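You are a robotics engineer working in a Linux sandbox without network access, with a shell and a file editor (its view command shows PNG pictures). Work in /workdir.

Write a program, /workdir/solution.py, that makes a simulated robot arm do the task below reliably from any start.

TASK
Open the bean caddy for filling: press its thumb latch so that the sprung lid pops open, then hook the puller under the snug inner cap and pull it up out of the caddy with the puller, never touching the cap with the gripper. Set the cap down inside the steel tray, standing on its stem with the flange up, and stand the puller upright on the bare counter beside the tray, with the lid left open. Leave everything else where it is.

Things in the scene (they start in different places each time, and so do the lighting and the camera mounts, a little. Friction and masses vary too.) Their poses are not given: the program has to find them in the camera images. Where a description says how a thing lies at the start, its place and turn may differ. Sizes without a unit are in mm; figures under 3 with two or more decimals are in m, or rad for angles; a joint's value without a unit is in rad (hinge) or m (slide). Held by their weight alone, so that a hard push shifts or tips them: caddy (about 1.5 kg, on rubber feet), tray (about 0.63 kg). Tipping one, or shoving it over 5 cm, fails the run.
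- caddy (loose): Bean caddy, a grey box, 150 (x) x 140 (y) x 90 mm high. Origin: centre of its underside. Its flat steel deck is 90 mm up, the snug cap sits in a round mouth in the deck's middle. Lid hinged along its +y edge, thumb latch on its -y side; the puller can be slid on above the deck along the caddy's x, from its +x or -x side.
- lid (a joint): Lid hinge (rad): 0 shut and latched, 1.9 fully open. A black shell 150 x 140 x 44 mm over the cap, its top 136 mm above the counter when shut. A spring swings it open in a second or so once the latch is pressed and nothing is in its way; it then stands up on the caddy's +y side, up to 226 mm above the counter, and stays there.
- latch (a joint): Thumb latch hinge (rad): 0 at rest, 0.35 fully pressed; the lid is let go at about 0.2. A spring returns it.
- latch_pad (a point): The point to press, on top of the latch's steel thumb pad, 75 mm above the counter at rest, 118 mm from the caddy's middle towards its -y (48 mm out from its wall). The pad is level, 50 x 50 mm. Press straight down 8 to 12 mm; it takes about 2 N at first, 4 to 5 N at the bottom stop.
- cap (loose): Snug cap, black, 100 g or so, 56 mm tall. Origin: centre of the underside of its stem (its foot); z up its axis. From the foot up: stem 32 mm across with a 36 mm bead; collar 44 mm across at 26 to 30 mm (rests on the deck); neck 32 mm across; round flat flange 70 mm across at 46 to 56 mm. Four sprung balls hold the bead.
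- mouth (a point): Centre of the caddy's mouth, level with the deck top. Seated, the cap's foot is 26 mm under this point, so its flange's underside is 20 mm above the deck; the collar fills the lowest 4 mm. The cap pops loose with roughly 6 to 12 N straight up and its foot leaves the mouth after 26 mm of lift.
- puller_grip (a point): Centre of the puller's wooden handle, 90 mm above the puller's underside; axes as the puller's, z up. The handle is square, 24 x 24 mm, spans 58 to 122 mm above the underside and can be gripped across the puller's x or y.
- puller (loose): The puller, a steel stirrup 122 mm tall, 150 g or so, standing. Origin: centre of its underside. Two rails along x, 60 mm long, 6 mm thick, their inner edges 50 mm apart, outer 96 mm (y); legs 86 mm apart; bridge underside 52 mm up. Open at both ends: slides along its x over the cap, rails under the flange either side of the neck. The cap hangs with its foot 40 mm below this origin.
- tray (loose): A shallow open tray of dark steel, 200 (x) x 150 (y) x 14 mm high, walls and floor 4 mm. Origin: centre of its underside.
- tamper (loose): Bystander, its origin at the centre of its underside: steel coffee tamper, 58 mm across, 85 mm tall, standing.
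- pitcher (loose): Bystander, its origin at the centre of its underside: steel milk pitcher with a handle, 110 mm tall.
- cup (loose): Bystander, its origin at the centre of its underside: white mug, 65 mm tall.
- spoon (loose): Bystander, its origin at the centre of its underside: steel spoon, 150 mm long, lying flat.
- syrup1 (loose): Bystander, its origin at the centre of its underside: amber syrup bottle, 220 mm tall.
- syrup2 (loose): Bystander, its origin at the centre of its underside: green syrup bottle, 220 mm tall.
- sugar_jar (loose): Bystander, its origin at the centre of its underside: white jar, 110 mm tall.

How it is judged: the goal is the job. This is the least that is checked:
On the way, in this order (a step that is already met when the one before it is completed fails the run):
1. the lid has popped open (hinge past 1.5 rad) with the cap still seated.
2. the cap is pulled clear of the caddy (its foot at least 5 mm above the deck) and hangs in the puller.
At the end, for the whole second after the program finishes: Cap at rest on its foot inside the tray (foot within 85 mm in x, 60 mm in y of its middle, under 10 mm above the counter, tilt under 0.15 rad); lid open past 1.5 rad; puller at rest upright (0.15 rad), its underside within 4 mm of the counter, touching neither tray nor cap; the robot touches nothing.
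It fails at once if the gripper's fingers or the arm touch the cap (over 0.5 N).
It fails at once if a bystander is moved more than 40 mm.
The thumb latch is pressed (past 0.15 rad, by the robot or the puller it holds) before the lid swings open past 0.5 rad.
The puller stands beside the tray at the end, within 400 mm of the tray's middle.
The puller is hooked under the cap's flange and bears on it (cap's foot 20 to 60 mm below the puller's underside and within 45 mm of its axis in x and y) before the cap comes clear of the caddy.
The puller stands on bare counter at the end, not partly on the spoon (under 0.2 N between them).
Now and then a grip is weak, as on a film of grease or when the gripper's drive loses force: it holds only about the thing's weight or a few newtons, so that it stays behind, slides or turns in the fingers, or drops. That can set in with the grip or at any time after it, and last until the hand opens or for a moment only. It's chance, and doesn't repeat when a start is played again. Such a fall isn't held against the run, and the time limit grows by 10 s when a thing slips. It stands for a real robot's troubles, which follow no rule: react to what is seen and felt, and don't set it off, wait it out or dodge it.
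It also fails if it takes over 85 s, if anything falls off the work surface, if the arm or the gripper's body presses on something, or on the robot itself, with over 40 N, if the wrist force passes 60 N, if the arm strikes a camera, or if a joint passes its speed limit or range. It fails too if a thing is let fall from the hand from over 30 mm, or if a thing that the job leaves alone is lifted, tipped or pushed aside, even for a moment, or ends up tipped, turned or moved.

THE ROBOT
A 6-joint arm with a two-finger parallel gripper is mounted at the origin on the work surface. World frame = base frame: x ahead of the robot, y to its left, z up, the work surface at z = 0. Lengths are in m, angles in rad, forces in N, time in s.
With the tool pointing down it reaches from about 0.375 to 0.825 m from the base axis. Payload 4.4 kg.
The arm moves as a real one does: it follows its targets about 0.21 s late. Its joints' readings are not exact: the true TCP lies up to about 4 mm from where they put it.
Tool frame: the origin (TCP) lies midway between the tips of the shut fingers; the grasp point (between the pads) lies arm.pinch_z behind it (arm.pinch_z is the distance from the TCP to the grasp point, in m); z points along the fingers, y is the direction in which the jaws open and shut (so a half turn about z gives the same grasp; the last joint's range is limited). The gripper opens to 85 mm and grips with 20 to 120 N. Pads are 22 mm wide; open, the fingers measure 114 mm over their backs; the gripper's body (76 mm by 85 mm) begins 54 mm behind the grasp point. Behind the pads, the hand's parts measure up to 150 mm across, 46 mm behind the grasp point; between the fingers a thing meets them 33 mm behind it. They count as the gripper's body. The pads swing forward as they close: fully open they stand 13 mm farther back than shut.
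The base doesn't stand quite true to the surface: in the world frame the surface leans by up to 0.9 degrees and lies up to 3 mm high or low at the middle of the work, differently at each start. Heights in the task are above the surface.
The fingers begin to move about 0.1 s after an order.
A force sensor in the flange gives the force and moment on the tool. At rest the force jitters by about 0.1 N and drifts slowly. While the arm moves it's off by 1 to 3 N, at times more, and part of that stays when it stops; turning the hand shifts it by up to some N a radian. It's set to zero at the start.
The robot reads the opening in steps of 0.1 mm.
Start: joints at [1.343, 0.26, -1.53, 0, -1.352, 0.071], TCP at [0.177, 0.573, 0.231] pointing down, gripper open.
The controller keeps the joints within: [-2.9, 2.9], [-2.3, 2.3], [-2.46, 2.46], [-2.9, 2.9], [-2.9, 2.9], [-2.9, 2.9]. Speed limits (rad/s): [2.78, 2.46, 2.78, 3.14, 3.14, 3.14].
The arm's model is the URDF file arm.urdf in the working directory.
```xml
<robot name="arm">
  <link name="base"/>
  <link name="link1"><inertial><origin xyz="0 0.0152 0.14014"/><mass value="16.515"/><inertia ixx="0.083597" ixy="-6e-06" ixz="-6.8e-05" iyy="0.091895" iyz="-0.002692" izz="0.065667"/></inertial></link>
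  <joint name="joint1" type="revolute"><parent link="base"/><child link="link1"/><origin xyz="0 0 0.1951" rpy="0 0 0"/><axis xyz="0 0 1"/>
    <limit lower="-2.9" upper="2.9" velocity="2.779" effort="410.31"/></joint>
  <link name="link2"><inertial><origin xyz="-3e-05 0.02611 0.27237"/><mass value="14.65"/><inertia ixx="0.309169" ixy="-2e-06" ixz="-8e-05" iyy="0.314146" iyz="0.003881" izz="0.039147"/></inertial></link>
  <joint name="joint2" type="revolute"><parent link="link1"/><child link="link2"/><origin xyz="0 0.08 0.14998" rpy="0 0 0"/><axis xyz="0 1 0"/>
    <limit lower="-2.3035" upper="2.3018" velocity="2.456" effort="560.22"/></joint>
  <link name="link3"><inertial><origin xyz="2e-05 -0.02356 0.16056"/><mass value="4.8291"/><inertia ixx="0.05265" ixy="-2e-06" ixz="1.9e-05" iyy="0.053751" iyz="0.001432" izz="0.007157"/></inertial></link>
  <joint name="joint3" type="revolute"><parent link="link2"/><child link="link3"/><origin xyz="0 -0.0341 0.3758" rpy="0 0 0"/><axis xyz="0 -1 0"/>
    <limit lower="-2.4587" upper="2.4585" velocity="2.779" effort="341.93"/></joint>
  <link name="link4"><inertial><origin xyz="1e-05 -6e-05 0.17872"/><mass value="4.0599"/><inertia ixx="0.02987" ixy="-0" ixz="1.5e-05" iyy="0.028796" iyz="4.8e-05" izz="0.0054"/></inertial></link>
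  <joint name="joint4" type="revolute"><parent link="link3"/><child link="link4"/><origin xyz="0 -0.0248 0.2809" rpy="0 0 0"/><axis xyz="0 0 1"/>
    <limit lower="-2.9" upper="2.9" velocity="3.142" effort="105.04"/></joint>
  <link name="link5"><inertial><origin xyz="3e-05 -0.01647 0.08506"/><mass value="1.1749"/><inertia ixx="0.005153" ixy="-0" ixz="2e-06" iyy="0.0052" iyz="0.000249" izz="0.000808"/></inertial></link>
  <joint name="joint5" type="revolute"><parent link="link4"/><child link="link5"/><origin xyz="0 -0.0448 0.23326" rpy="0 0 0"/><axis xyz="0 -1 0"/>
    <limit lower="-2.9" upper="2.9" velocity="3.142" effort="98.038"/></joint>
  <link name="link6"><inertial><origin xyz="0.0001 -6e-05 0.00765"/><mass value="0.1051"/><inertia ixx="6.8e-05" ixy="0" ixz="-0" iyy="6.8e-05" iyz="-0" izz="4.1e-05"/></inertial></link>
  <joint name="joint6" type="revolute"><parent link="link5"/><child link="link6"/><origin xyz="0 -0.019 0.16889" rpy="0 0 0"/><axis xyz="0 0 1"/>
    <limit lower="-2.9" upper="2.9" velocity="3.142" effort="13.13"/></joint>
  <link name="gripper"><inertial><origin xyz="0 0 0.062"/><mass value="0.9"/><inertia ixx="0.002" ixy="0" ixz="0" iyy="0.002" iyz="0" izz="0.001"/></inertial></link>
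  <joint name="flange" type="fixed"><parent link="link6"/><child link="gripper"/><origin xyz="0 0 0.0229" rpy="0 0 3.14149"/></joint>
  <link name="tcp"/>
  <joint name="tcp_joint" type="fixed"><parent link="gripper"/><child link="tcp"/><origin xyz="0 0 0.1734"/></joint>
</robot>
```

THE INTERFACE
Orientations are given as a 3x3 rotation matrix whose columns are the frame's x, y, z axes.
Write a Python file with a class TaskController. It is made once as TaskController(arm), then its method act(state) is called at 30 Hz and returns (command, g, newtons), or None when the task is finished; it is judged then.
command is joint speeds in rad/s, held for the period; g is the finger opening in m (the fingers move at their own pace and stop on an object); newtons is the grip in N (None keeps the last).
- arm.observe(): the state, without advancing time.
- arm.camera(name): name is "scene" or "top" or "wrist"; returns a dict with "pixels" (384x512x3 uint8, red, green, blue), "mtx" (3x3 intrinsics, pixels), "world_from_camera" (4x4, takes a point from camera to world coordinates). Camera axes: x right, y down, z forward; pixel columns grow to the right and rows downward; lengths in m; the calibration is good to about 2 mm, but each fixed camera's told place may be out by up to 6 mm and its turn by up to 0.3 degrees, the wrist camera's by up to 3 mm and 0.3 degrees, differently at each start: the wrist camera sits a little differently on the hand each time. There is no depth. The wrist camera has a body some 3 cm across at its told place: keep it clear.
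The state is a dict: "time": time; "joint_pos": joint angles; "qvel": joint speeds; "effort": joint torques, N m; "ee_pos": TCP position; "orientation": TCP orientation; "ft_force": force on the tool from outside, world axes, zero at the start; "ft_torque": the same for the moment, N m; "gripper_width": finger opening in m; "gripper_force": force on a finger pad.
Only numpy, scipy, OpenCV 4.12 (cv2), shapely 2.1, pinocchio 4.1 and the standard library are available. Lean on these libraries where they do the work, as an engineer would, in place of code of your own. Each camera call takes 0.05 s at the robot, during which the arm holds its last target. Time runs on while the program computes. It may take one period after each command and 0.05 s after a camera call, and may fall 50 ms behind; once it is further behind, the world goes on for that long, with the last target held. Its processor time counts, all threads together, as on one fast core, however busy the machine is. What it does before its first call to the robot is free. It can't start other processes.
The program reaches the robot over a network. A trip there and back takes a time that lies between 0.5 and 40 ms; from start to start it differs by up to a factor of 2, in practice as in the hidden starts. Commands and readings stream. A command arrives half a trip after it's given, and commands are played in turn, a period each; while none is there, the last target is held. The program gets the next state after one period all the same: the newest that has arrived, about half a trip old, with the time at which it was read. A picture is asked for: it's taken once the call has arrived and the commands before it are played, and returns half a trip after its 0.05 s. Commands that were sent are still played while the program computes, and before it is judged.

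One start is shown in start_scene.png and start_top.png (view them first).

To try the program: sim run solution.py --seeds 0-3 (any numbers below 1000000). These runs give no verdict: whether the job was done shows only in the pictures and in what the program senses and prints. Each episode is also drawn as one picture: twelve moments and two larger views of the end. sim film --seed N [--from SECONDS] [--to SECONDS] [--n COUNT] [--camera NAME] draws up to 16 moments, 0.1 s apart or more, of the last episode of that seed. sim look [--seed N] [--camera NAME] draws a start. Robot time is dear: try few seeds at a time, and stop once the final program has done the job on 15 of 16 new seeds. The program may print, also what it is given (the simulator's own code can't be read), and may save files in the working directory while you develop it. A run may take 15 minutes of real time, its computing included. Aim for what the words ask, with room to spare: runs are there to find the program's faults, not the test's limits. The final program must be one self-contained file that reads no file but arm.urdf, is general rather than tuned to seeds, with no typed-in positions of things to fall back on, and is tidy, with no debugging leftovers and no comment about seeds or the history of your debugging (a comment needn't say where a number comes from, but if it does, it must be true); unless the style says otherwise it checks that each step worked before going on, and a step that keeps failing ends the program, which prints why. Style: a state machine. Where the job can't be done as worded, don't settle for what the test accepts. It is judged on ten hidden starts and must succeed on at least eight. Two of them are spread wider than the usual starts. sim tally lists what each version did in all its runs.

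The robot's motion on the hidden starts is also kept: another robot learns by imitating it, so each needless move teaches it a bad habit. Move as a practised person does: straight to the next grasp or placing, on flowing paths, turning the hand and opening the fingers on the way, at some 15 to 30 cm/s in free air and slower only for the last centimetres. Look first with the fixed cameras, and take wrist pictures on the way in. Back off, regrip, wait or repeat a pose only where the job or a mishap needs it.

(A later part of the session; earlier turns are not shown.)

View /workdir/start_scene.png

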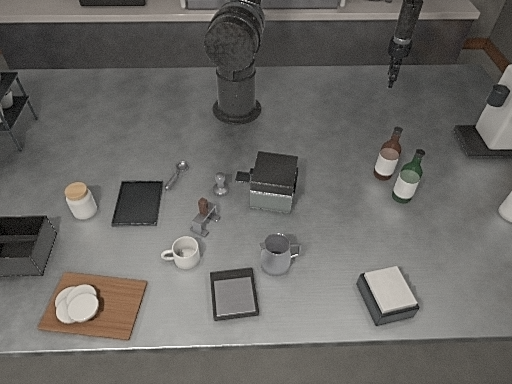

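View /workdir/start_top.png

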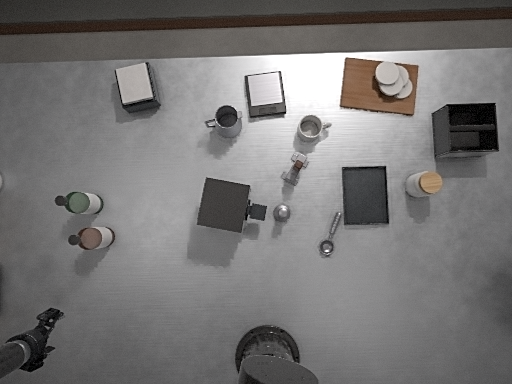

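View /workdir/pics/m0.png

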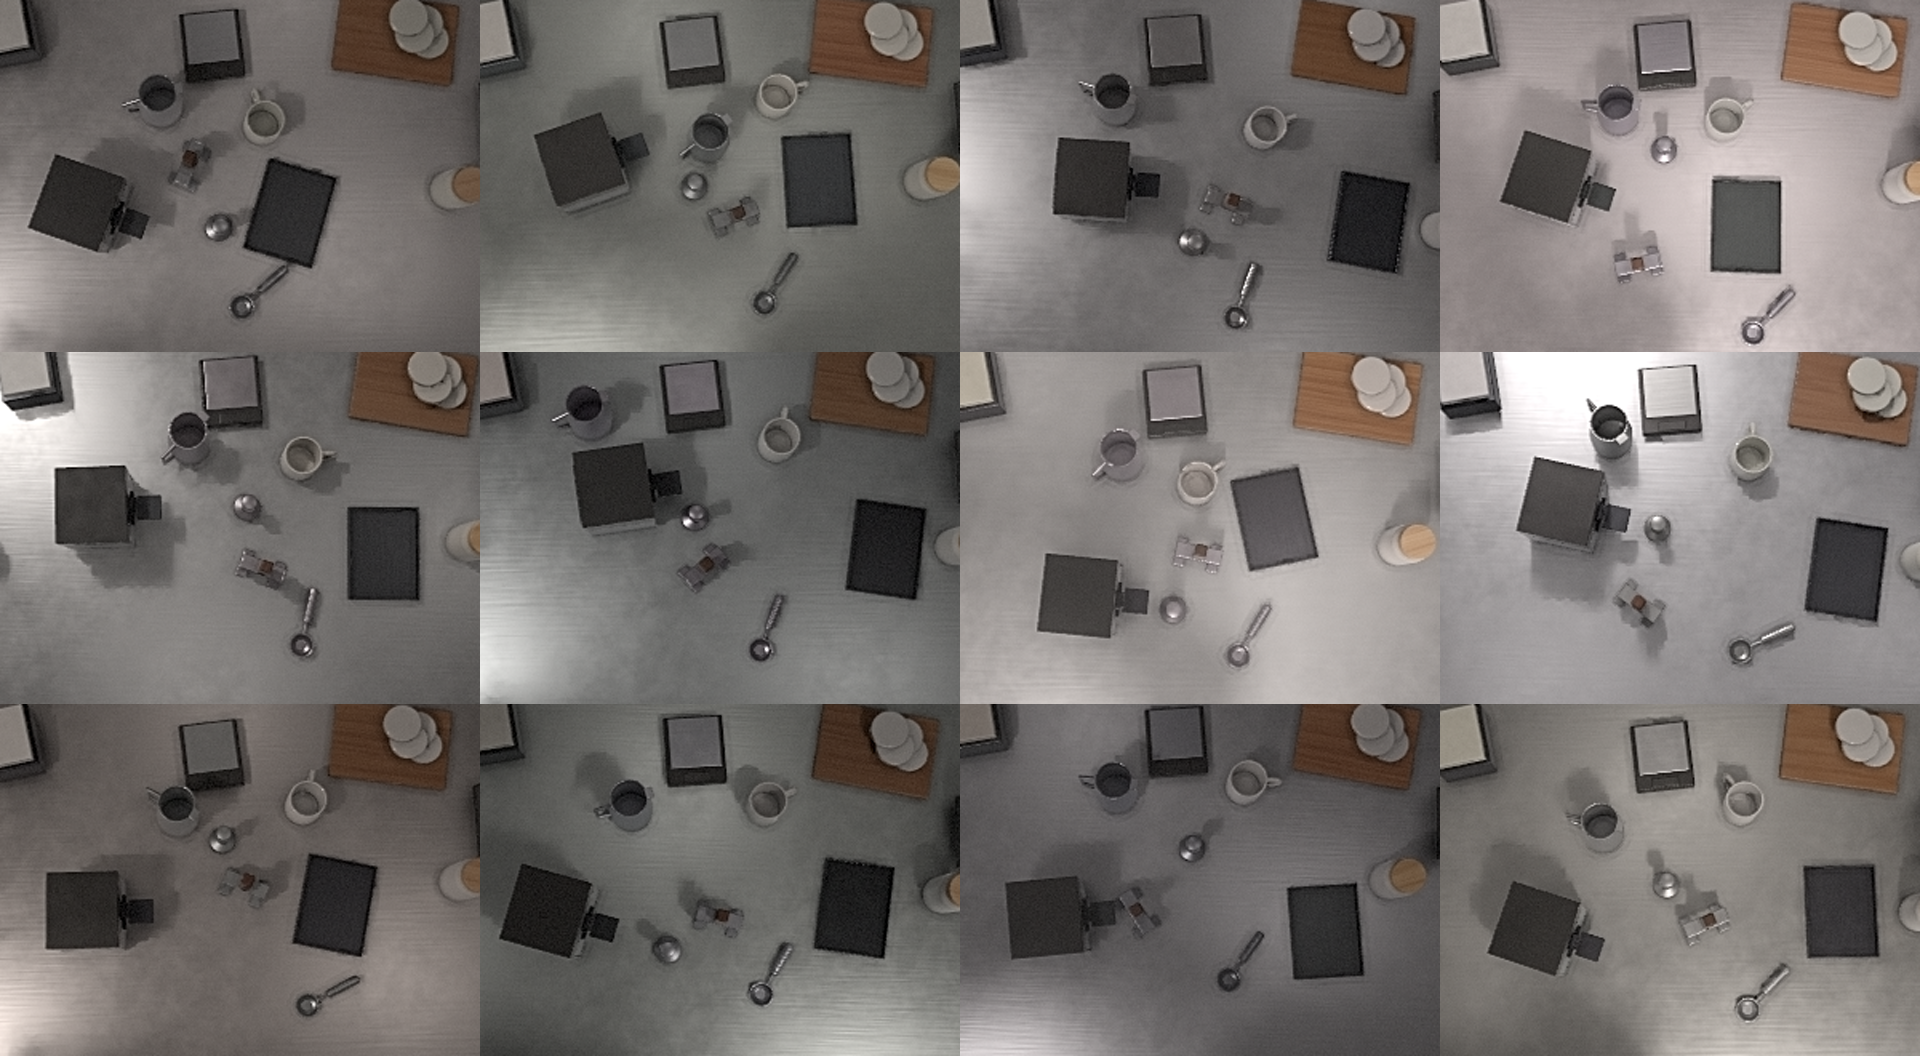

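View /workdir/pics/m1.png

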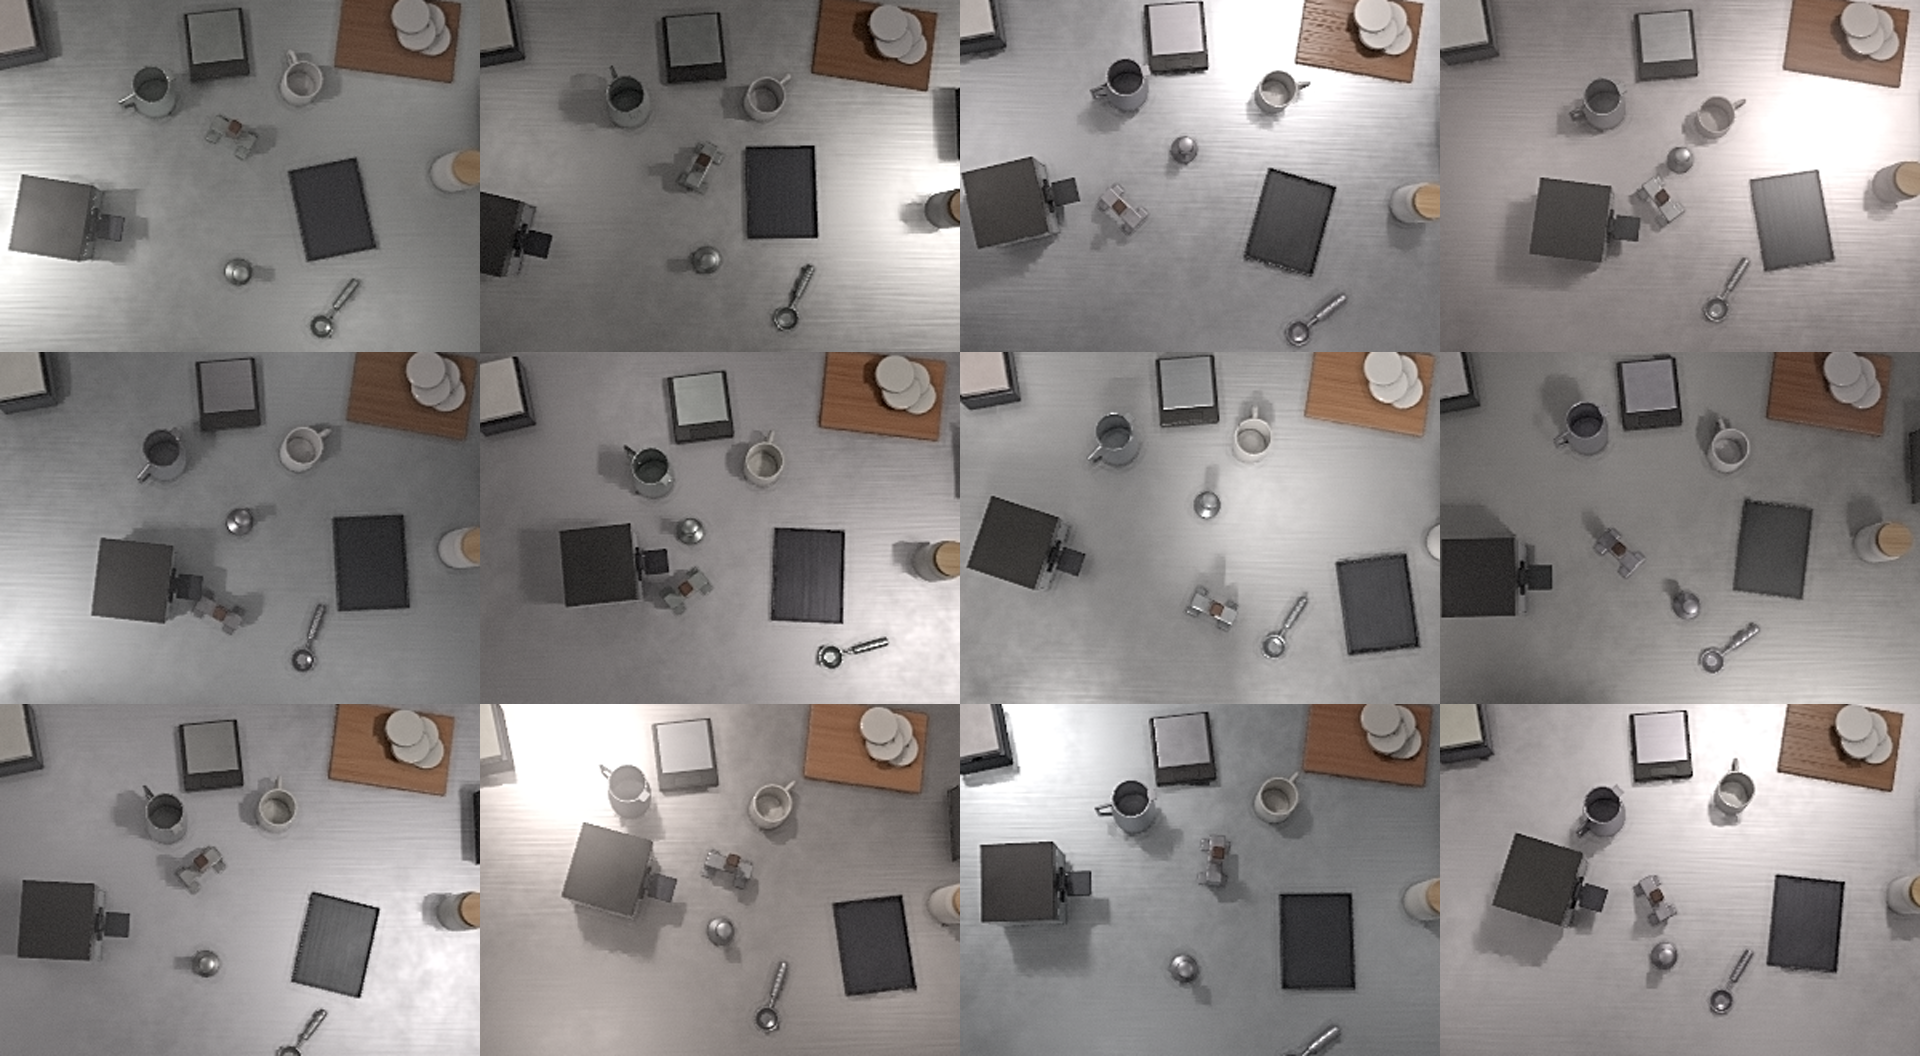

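```bash
cd /workdir; cat > dev/show2.py <<'E'
import pickle,numpy as np,cv2
D=[pickle.load(open(f'data/start{i:03d}.pkl','rb')) for i in range(24)]
ims=[cv2.resize(D[i]['scene']['pixels'][130:280,110:370,::-1],None,fx=3.6,fy=3.6,interpolation=cv2.INTER_CUBIC) for i in (3,6,10,14,21,17)]
cv2.imwrite('pics/m0.png',np.vstack([np.hstack(ims[i*2:i*2+2]) for i in range(3)]))
E
python3 dev/show2.py
```

View /workdir/pics/m0.png

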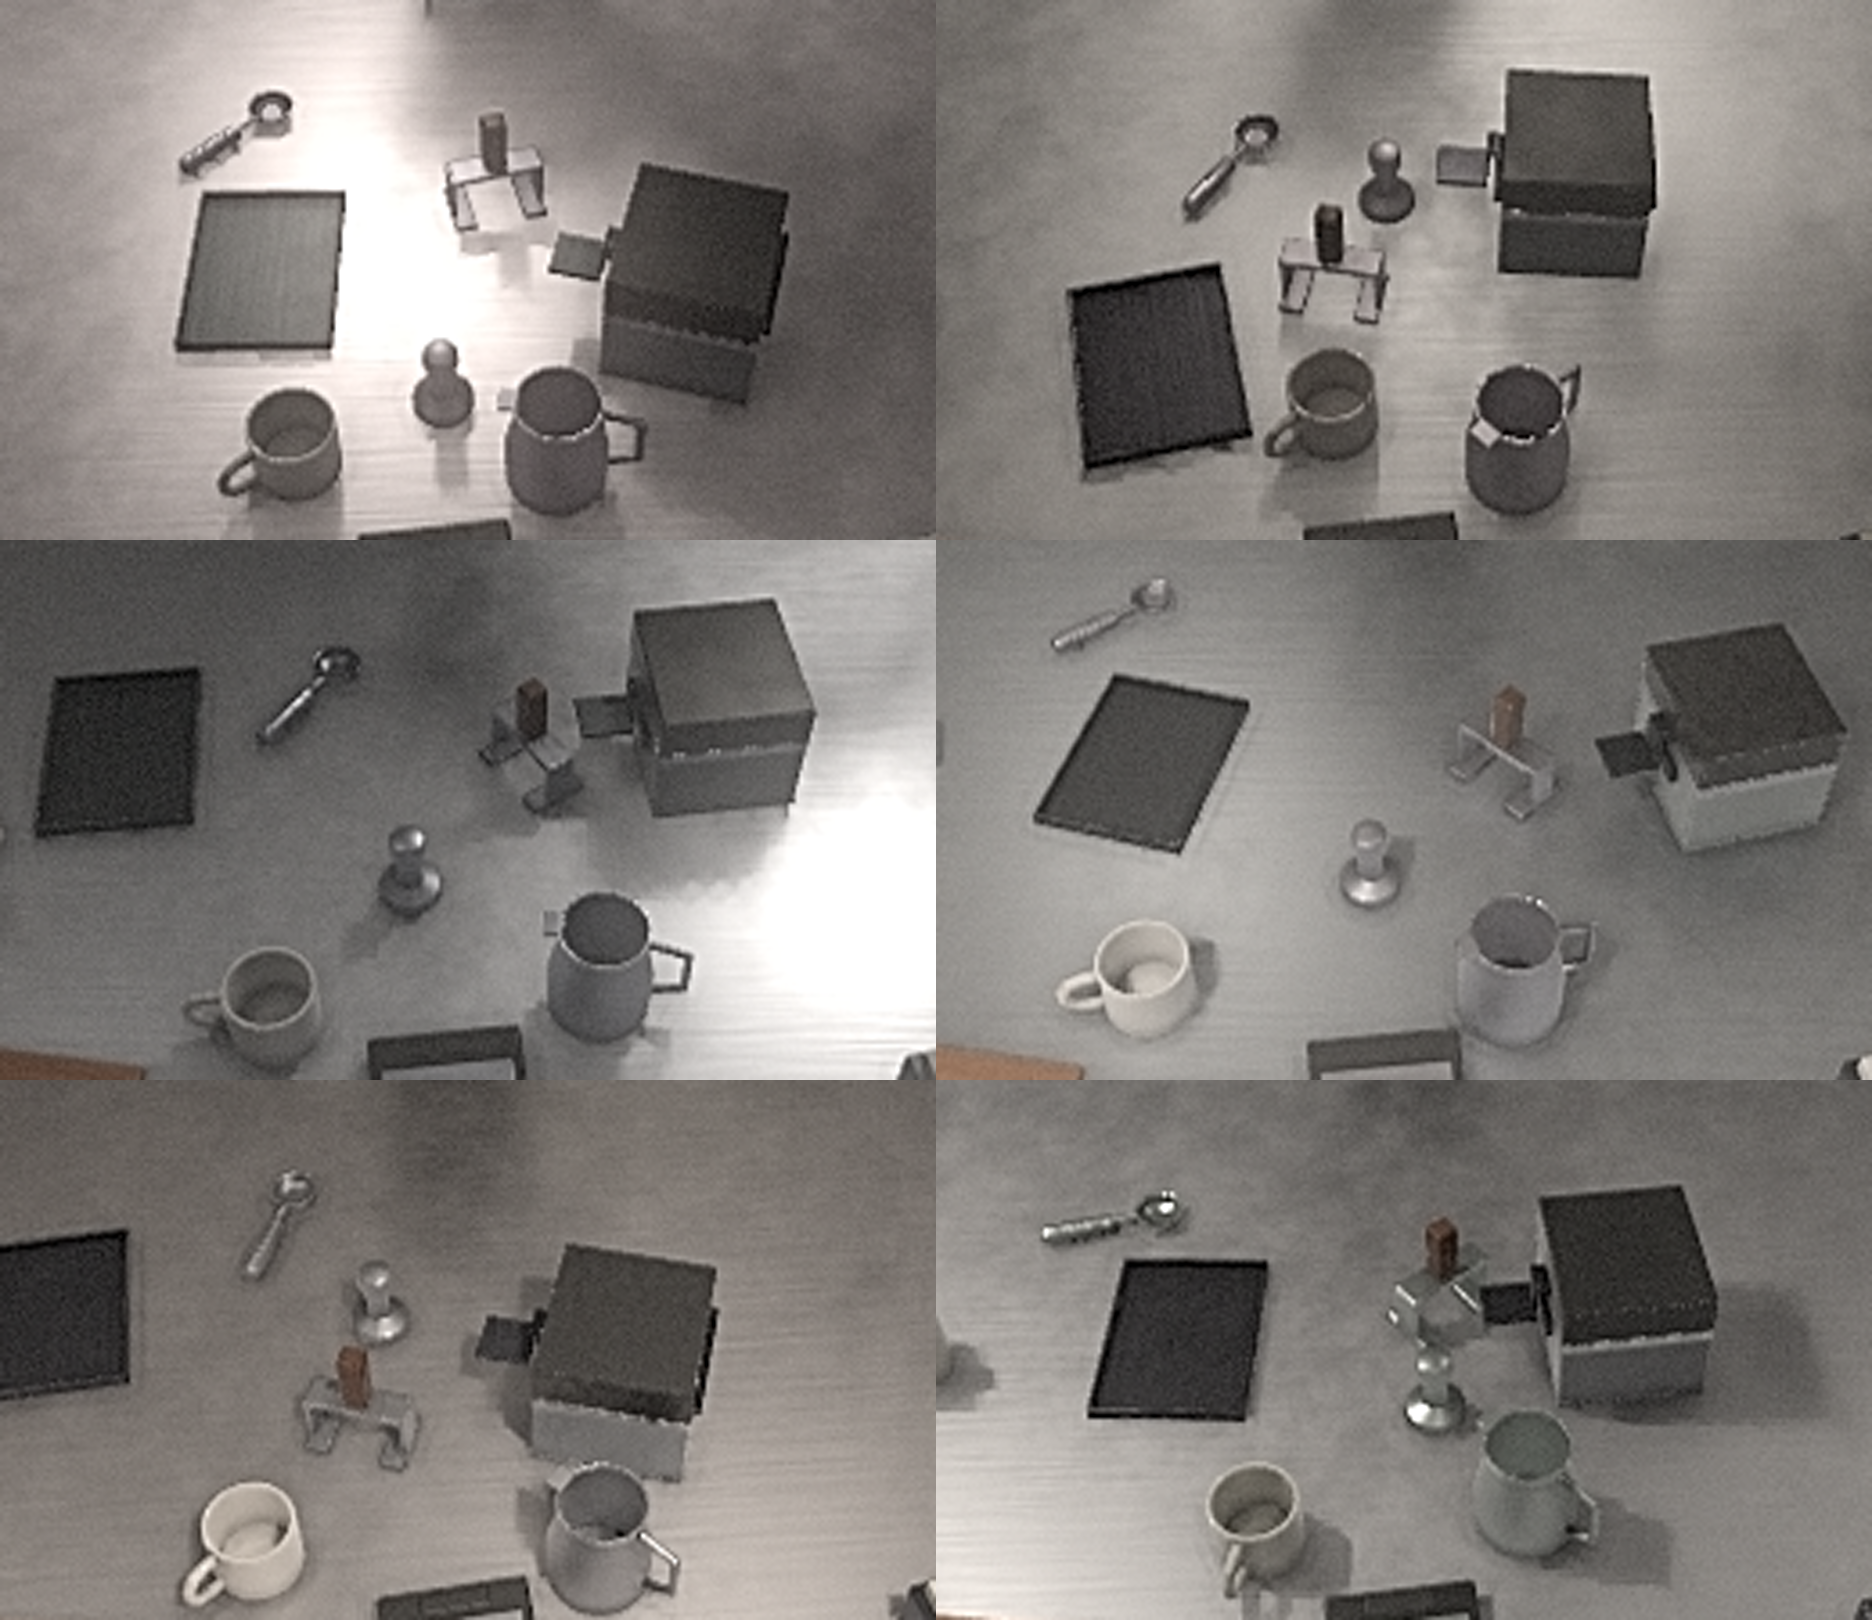

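```bash
cd /workdir; cat > dev/c0.py <<'E'
import pickle,numpy as np,cv2
d=pickle.load(open('data/start003.pkl','rb'))
def bp(c,u,v,z):
    T=c['world_from_camera'];r=T[:3,:3]@np.linalg.inv(c['mtx'])@[u,v,1];return T[:3,3]+r*(z-T[2,3])/r[2]
f=lambda x,y:((x-1440)/1.6+130,y/1.6+70)
print('pul',bp(d['top'],*f(1638,265),.122),'lid',bp(d['top'],*f(1547,177),.136),'pad',bp(d['top'],*f(1602,197),.075),'tray',bp(d['top'],*f(1746,225),.014))
print(bp(d['top'],*f(1618,268),.058),bp(d['top'],*f(1660,260),.058))
E
python3 dev/c0.py
cat > dev/explore.py <<'E'
import numpy as np, pickle, pinocchio as pin, time
class TaskController:
    def __init__(s, arm):
        s.arm=arm; s.m=pin.buildModelFromUrdf('arm.urdf'); s.d=s.m.createData(); s.f=s.m.getFrameId('tcp'); s.gen=None; s.log=[]; s.pics=[]; s.g=.085
    def ik(s,p):
        c,n=np.cos(p[3]),np.sin(p[3]); R=np.array([[c,n,0],[n,-c,0],[0,0,-1]]); q=s.q.copy()
        for _ in range(4):
            J=pin.computeFrameJacobian(s.m,s.d,q,s.f,pin.LOCAL_WORLD_ALIGNED); pin.framesForwardKinematics(s.m,s.d,q); M=s.d.oMf[s.f]
            q+=np.linalg.solve(J,np.r_[p[:3]-M.translation,pin.log3(R@M.rotation.T)])
        return q
    def go(s,p,T,snap=(),lin=False):
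        a=s.p.copy(); n=int(T*30)
        for i in range(1,n+1):
            u=i/n; s.p=a+(np.array(p)-a)*(u if lin else u**3*(10-15*u+6*u*u))
            if i in snap: s.snap('mv')
            yield
    def snap(s,tag,cams=('wrist',)):
        for c in cams: s.pics.append((tag,c,s.arm.camera(c),s.st,s.arm.observe()))
    def wait(s,T):
        for _ in range(int(T*30)): yield
    def run(s):
        cy=-0.29; C=np.array(CAD); ex=np.array([np.cos(cy),np.sin(cy)]); ey=np.array([-ex[1],ex[0]]); pad=C-.122*ey; h=cy-np.pi/2
        s.g=0
        yield from s.go([*pad,.22,h],3,snap=(60,70,80))
        yield from s.wait(.5); s.snap('abovepad')
        yield from s.go([*pad,.10,h],1,snap=(15,)); yield from s.wait(.5); s.snap('nearpad')
        f0=s.st['ft_force'][2]
        while s.p[2]>.058 and s.st['ft_force'][2]-f0<5:
            s.p[2]-=.02/30; yield
        yield from s.go([*pad,.18,h],1,snap=(10,20)); yield from s.wait(.5); s.snap('open',('wrist','top','scene'))
        s.g=.06
        yield from s.go([*PUL,.18,0.19],1.5,snap=(30,)); yield from s.wait(.5); s.snap('abovepul')
        yield from s.go([*PUL,.18,-1.38],1.5); yield from s.wait(.5); s.snap('abovepul2')
        yield from s.go([*PUL,.18,-.6],1); yield from s.wait(.5); s.snap('abovepul3')
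        yield from s.go([*PUL,.14,.19],1); yield from s.wait(.5); s.snap('abovepul4')
        yield from s.go([*(C-.08*ex),.22,cy],1.5); yield from s.wait(.5); s.snap('abovecap')
        yield from s.go([*(C-.08*ex),.175,cy],.7); yield from s.wait(.5); s.snap('abovecap2')
        yield from s.go([*TRAY,.2,0],2.5,snap=(55,)); yield from s.wait(.5); s.snap('tray')
    def act(s, st):
        s.st=st
        if s.gen is None:
            s.q=st['joint_pos'].copy(); R=st['orientation']; s.p=np.r_[st['ee_pos'],np.arctan2(R[1,0],R[0,0])]; s.gen=s.run()
        try: next(s.gen)
        except StopIteration:
            pickle.dump((s.log,s.pics),open('/workdir/data/explore.pkl','wb')); return None
        q=s.ik(s.p); v=(q-s.q)*30; s.q=q; s.log.append((st,s.p.copy(),q.copy()))
        return v,s.g,40
E
```

```text
pul [0.43170621 0.02941532 0.122     ] lid [0.60086176 0.20928288 0.136     ] pad [0.56925947 0.10557285 0.075     ] tray [ 0.51874483 -0.19987584  0.014     ]
[0.42446079 0.07127335 0.058     ] [ 0.44187821 -0.01500824  0.058     ]
```

```bash
cd /workdir; sed -i '1a CAD=(.601,.211); PUL=(.432,.029); TRAY=(.519,-.2)' dev/explore.py; sim run dev/explore.py --seeds 3; cat > dev/e1.py <<'E'
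import pickle,numpy as np,cv2
np.set_printoptions(precision=4,suppress=True,linewidth=200)
log,pics=pickle.load(open('data/explore.pkl','rb'))
ims=[]
for t,c,p,a,b in pics:
    im=p['pixels'][...,::-1].copy(); cv2.putText(im,f"{len(ims)} {t} {a['time']:.2f} {b['time']:.2f}",(5,15),0,.5,(0,255,255)); ims.append(im)
while len(ims)%4: ims.append(ims[0]*0)
cv2.imwrite('pics/m0.png',np.vstack([np.hstack(ims[i:i+4]) for i in range(0,len(ims),4)]))
for st,p,q in log[:220:2]: print(f"{st['time']:.3f}",p[:3],st['ee_pos'],st['ft_force'].round(2),round(st['gripper_width'],4),round(st['gripper_force'],1))
E
python3 dev/e1.py
```

View /workdir/pics/m0.png

```text
seed 3: ran (24.17 s)
  peaks (forces smoothed over 0.04 s; joint_speed as a share of its limit): {'wrist_N': 1.08, 'joint_speed': 0.79}
seed 3 drawn, picture: /workdir/pics/film_25_3.png
1 run
0.000 [0.1765 0.5731 0.2307] [0.1765 0.5731 0.2307] [0. 0. 0.] 0.0854 0.0
0.067 [0.1767 0.5729 0.2307] [0.1765 0.5731 0.2307] [-0.03 -0.09  0.06] 0.0854 0.0
0.133 [0.1772 0.5724 0.2307] [0.1765 0.5731 0.2307] [-0.11 -0.07 -0.25] 0.082 0.0
0.200 [0.1782 0.5711 0.2307] [0.1766 0.5731 0.2307] [ 0.05 -0.25  0.07] 0.0732 0.0
0.267 [0.1799 0.569  0.2306] [0.1766 0.5731 0.2307] [-0.1   0.2  -0.28] 0.0639 0.0
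0.333 [0.1824 0.5659 0.2306] [0.1766 0.5731 0.231 ] [-0.21 -0.04 -0.04] 0.0541 0.0
0.400 [0.1859 0.5616 0.2305] [0.1769 0.5729 0.2317] [-0.34  0.13 -0.38] 0.044 0.0
0.467 [0.1904 0.5561 0.2303] [0.1782 0.5711 0.232 ] [-0.54 -0.63 -0.19] 0.0335 0.0
0.533 [0.1959 0.5493 0.2302] [0.1806 0.5679 0.2316] [-0.33 -0.48 -0.07] 0.0229 0.0
0.600 [0.2026 0.5411 0.23  ] [0.1841 0.5638 0.2311] [-0.67  1.15 -0.01] 0.0123 0.0
0.667 [0.2103 0.5316 0.2298] [0.1884 0.5583 0.2308] [ 0.14  0.83 -0.33] 0.0021 0.0
0.733 [0.2192 0.5207 0.2295] [0.1936 0.5521 0.2308] [-0.39  0.71 -0.64] 0.0 0.0
0.800 [0.2291 0.5085 0.2293] [0.1997 0.5449 0.2308] [-0.38  0.62 -1.74] 0.0 0.0
0.867 [0.2401 0.495  0.229 ] [0.2068 0.5364 0.2308] [ 1.35  1.33 -1.19] 0.0 0.0
0.933 [0.252  0.4803 0.2286] [0.2151 0.5264 0.2306] [-0.28 -0.39 -0.06] 0.0 0.0
1.000 [0.2648 0.4646 0.2283] [0.2244 0.5151 0.2304] [-0.2   0.3  -0.89] 0.0 0.0
1.067 [0.2785 0.4478 0.2279] [0.2348 0.5025 0.2303] [ 0.37  0.22 -1.4 ] 0.0 0.0
1.133 [0.2928 0.4302 0.2275] [0.2461 0.4888 0.2301] [ 0.17  0.23 -1.31] 0.0 0.0
1.200 [0.3078 0.4118 0.2271] [0.2584 0.4738 0.23  ] [ 0.16 -1.17 -1.11] 0.0 0.0
1.267 [0.3232 0.3928 0.2267] [0.2716 0.4579 0.2299] [ 0.49 -0.8   0.41] 0.0 0.0
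1.333 [0.339  0.3733 0.2262] [0.2855 0.441  0.2298] [ 0.41 -2.11  0.5 ] 0.0 0.0
1.400 [0.3551 0.3535 0.2258] [0.3    0.4233 0.2296] [ 0.53 -2.37 -0.96] 0.0 0.0
1.467 [0.3713 0.3336 0.2254] [0.3151 0.4049 0.2294] [ 1.43 -2.29 -0.65] 0.0 0.0
1.533 [0.3875 0.3137 0.2249] [0.3306 0.386  0.2291] [-0.32 -4.14 -0.7 ] 0.0 0.0
1.600 [0.4036 0.2939 0.2245] [0.3465 0.3666 0.2288] [-0.84 -3.86  2.38] 0.0 0.0
1.667 [0.4195 0.2744 0.224 ] [0.3625 0.347  0.2285] [-1.22 -2.55  0.29] 0.0 0.0
1.733 [0.4349 0.2554 0.2236] [0.3785 0.3273 0.2281] [ 2.66 -4.32  1.37] 0.0 0.0
1.800 [0.4499 0.237  0.2232] [0.3945 0.3076 0.2278] [ 0.28 -3.74 -0.72] 0.0 0.0
1.867 [0.4642 0.2194 0.2228] [0.4096 0.2876 0.2276] [ 0.29 -4.15 -0.88] 0.0 0.0
1.933 [0.4778 0.2026 0.2224] [0.4234 0.2673 0.2264] [-0.19 -5.88 -0.52] 0.0 0.0
2.050 [0.4907 0.1869 0.2221] [0.4472 0.2343 0.2246] [-2.75 -3.89 -0.35] 0.0 0.0
2.117 [0.5026 0.1722 0.2217] [0.4594 0.2191 0.2241] [-2.49 -4.51  0.73] 0.0 0.0
2.183 [0.5135 0.1587 0.2214] [0.4701 0.206  0.2235] [-1.73 -3.62 -1.02] 0.0 0.0
2.250 [0.5235 0.1465 0.2212] [0.4806 0.1931 0.223 ] [-0.95 -3.2   0.17] 0.0 0.0
2.317 [0.5323 0.1356 0.2209] [0.4913 0.1798 0.2228] [-0.53 -4.18 -0.96] 0.0 0.0
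2.442 [0.5401 0.1261 0.2207] [0.5112 0.156  0.2224] [-2.24 -5.46  0.8 ] 0.0 0.0
2.508 [0.5467 0.1179 0.2205] [0.5195 0.146  0.2218] [-2.76 -4.45 -0.51] 0.0 0.0
2.575 [0.5523 0.1111 0.2204] [0.5262 0.1377 0.221 ] [-2.82 -3.66 -1.27] 0.0 0.0
2.642 [0.5568 0.1056 0.2203] [0.5326 0.1299 0.2207] [-0.71 -2.28 -2.14] 0.0 0.0
2.708 [0.5602 0.1013 0.2202] [0.539  0.1225 0.2208] [-2.33 -3.51 -1.11] 0.0 0.0
2.825 [0.5628 0.0982 0.2201] [0.5492 0.1111 0.2211] [-2.56 -2.84 -0.04] 0.0 0.0
2.892 [0.5645 0.0961 0.22  ] [0.5535 0.1063 0.2208] [-3.25 -3.48 -1.02] 0.0 0.0
2.958 [0.5655 0.0948 0.22  ] [0.557  0.1029 0.2207] [-2.45 -3.73 -0.82] 0.0 0.0
3.025 [0.566  0.0943 0.22  ] [0.5602 0.1003 0.2208] [-2.76 -3.77 -0.26] 0.0 0.0
3.092 [0.5661 0.0941 0.22  ] [0.5624 0.0983 0.2211] [-4.29 -3.31 -0.61] 0.0 0.0
3.158 [0.5661 0.0941 0.22  ] [0.5643 0.0969 0.221 ] [-3.19 -3.12 -0.81] 0.0 0.0
3.225 [0.5661 0.0941 0.22  ] [0.5654 0.0959 0.2208] [-2.67 -3.71 -0.06] 0.0 0.0
3.292 [0.5661 0.0941 0.22  ] [0.5658 0.0952 0.2204] [-3.13 -3.46 -0.62] 0.0 0.0
3.358 [0.5661 0.0941 0.22  ] [0.5659 0.0949 0.2202] [-3.12 -3.57 -0.66] 0.0 0.0
3.425 [0.5661 0.0941 0.22  ] [0.5659 0.0947 0.2203] [-3.28 -3.05 -0.76] 0.0 0.0
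3.492 [0.5661 0.0941 0.22  ] [0.566  0.0946 0.2205] [-3.05 -3.37 -0.26] 0.0 0.0
3.558 [0.5661 0.0941 0.22  ] [0.5662 0.0945 0.2207] [-3.24 -3.21 -0.12] 0.0 0.0
3.625 [0.5661 0.0941 0.22  ] [0.5664 0.0945 0.2209] [-3.17 -3.21 -0.78] 0.0 0.0
3.742 [0.5661 0.0941 0.2197] [0.5665 0.0944 0.2211] [-3.15 -2.88 -0.48] 0.0 0.0
3.808 [0.5661 0.0941 0.2177] [0.5665 0.0943 0.2211] [-3.14 -2.93 -0.56] 0.0 0.0
3.875 [0.5661 0.0941 0.213 ] [0.5665 0.0943 0.221 ] [-3.31 -3.24 -0.62] 0.0 0.0
3.942 [0.5661 0.0941 0.2054] [0.5664 0.0942 0.2206] [-3.5  -2.67 -0.24] 0.0 0.0
4.008 [0.5661 0.0941 0.1948] [0.5662 0.0942 0.2198] [-2.76 -3.39  0.16] 0.0 0.0
4.075 [0.5661 0.0941 0.1819] [0.5683 0.0947 0.2182] [-3.68 -3.4   0.72] 0.0 0.0
4.142 [0.5661 0.0941 0.1675] [0.5709 0.0953 0.2134] [-1.92 -3.34  0.09] 0.0 0.0
4.258 [0.5661 0.0941 0.1525] [0.5698 0.095  0.1946] [-1.66 -3.48 -0.11] 0.0 0.0
4.325 [0.5661 0.0941 0.1381] [0.5669 0.0943 0.1813] [-2.64 -4.   -1.37] 0.0 0.0
4.392 [0.5661 0.0941 0.1252] [0.5656 0.094  0.1688] [-3.43 -3.57 -0.18] 0.0 0.0
4.458 [0.5661 0.0941 0.1146] [0.5657 0.094  0.157 ] [-3.69 -3.21  0.47] 0.0 0.0
4.525 [0.5661 0.0941 0.107 ] [0.566  0.0941 0.145 ] [-2.91 -2.68  0.2 ] 0.0 0.0
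4.592 [0.5661 0.0941 0.1023] [0.5658 0.0941 0.1328] [-1.93 -3.17  0.44] 0.0 0.0
4.658 [0.5661 0.0941 0.1003] [0.5651 0.0939 0.1215] [-2.52 -3.02 -0.12] 0.0 0.0
4.725 [0.5661 0.0941 0.1   ] [0.5644 0.0937 0.112 ] [-2.71 -2.53 -1.31] 0.0 0.0
4.792 [0.5661 0.0941 0.1   ] [0.5641 0.0936 0.1054] [-2.74 -3.24 -1.16] 0.0 0.0
4.858 [0.5661 0.0941 0.1   ] [0.5643 0.0937 0.1019] [-2.91 -2.74 -0.97] 0.0 0.0
4.925 [0.5661 0.0941 0.1   ] [0.5652 0.0939 0.1009] [-2.81 -3.07 -1.14] 0.0 0.0
4.992 [0.5661 0.0941 0.1   ] [0.5661 0.0941 0.1009] [-3.64 -3.17 -0.59] 0.0 0.0
5.058 [0.5661 0.0941 0.1   ] [0.5666 0.0943 0.1009] [-2.84 -3.33 -0.49] 0.0 0.0
5.125 [0.5661 0.0941 0.1   ] [0.5669 0.0943 0.1009] [-2.48 -3.11 -0.4 ] 0.0 0.0
5.192 [0.5661 0.0941 0.1   ] [0.5671 0.0944 0.1009] [-2.65 -3.16 -0.33] 0.0 0.0
5.258 [0.5661 0.0941 0.0993] [0.567  0.0943 0.1007] [-2.57 -3.41 -0.37] 0.0 0.0
5.383 [0.5661 0.0941 0.098 ] [0.5661 0.0941 0.1   ] [-2.59 -3.37 -0.47] 0.0 0.0
5.450 [0.5661 0.0941 0.0967] [0.5661 0.0941 0.0999] [-2.62 -3.17 -0.1 ] 0.0 0.0
5.517 [0.5661 0.0941 0.0953] [0.5665 0.0942 0.0998] [-2.87 -2.7  -0.43] 0.0 0.0
5.583 [0.5661 0.0941 0.094 ] [0.567  0.0944 0.0997] [-2.61 -3.09 -0.35] 0.0 0.0
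5.650 [0.5661 0.0941 0.0927] [0.5674 0.0944 0.0994] [-2.36 -3.08 -0.26] 0.0 0.0
5.717 [0.5661 0.0941 0.0913] [0.5676 0.0945 0.099 ] [-2.8  -2.94  0.35] 0.0 0.0
5.783 [0.5661 0.0941 0.09  ] [0.5677 0.0945 0.0979] [-2.46 -3.57 -0.11] 0.0 0.0
5.850 [0.5661 0.0941 0.0887] [0.5675 0.0945 0.0962] [-2.86 -3.1  -0.41] 0.0 0.0
5.917 [0.5661 0.0941 0.0873] [0.5671 0.0944 0.094 ] [-3.69 -2.89 -0.59] 0.0 0.0
5.983 [0.5661 0.0941 0.086 ] [0.5668 0.0943 0.0918] [-3.06 -2.75  0.1 ] 0.0 0.0
6.050 [0.5661 0.0941 0.0847] [0.5664 0.0942 0.0898] [-3.13 -3.23  0.22] 0.0 0.0
6.117 [0.5661 0.0941 0.0833] [0.5663 0.0942 0.0881] [-2.83 -3.33 -0.11] 0.0 0.0
6.183 [0.5661 0.0941 0.082 ] [0.5663 0.0942 0.0868] [-2.5  -3.3   0.09] 0.0 0.0
6.250 [0.5661 0.0941 0.0807] [0.5664 0.0942 0.0857] [-3.27 -3.33  0.26] 0.0 0.0
6.317 [0.5661 0.0941 0.0793] [0.5665 0.0942 0.0846] [-2.96 -2.98 -0.1 ] 0.0 0.0
6.383 [0.5661 0.0941 0.078 ] [0.5667 0.0943 0.0835] [-2.61 -3.01 -0.16] 0.0 0.0
6.450 [0.5661 0.0941 0.0767] [0.5667 0.0943 0.0823] [-3.02 -3.35  0.16] 0.0 0.0
6.517 [0.5661 0.0941 0.0753] [0.5667 0.0943 0.0809] [-3.45 -3.35 -0.02] 0.0 0.0
6.583 [0.5661 0.0941 0.074 ] [0.5666 0.0943 0.0795] [-3.   -2.75  0.22] 0.0 0.0
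6.650 [0.5661 0.0941 0.0727] [0.5666 0.0943 0.078 ] [-2.68 -2.59 -0.09] 0.0 0.0
6.717 [0.5661 0.0941 0.0713] [0.5665 0.0942 0.0766] [-3.07 -2.87 -0.25] 0.0 0.0
6.783 [0.5661 0.0941 0.07  ] [0.5665 0.0942 0.0752] [-2.53 -3.27 -0.16] 0.0 0.0
6.850 [0.5661 0.0941 0.0687] [0.5665 0.0942 0.0739] [-3.34 -3.15 -0.63] 0.0 0.0
6.917 [0.5661 0.0941 0.0673] [0.5666 0.0942 0.0726] [-2.44 -3.24 -0.3 ] 0.0 0.0
6.983 [0.5661 0.0941 0.066 ] [0.5666 0.0943 0.0713] [-2.84 -2.82 -0.25] 0.0 0.0
7.050 [0.5661 0.0941 0.0647] [0.5666 0.0943 0.07  ] [-2.64 -3.2   0.12] 0.0 0.0
7.117 [0.5661 0.0941 0.0633] [0.5666 0.0943 0.0687] [-2.57 -3.14 -0.5 ] 0.0 0.0
7.183 [0.5661 0.0941 0.062 ] [0.5666 0.0943 0.0673] [-2.72 -3.06 -0.41] 0.0 0.0
7.250 [0.5661 0.0941 0.0607] [0.5666 0.0943 0.066 ] [-2.3  -3.31 -0.37] 0.0 0.0
7.317 [0.5661 0.0941 0.0593] [0.5666 0.0943 0.0646] [-3.28 -3.17 -0.5 ] 0.0 0.0
7.383 [0.5661 0.0941 0.058 ] [0.5666 0.0943 0.0633] [-3.14 -3.19 -0.32] 0.0 0.0
7.450 [0.5661 0.0941 0.0574] [0.5666 0.0943 0.0619] [-3.11 -2.96 -0.12] 0.0 0.0
7.517 [0.5661 0.0941 0.0584] [0.5666 0.0942 0.0606] [-2.47 -3.17 -0.89] 0.0 0.0
7.583 [0.5661 0.0941 0.0617] [0.5665 0.0942 0.0594] [-2.56 -3.61 -0.48] 0.0 0.0
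```

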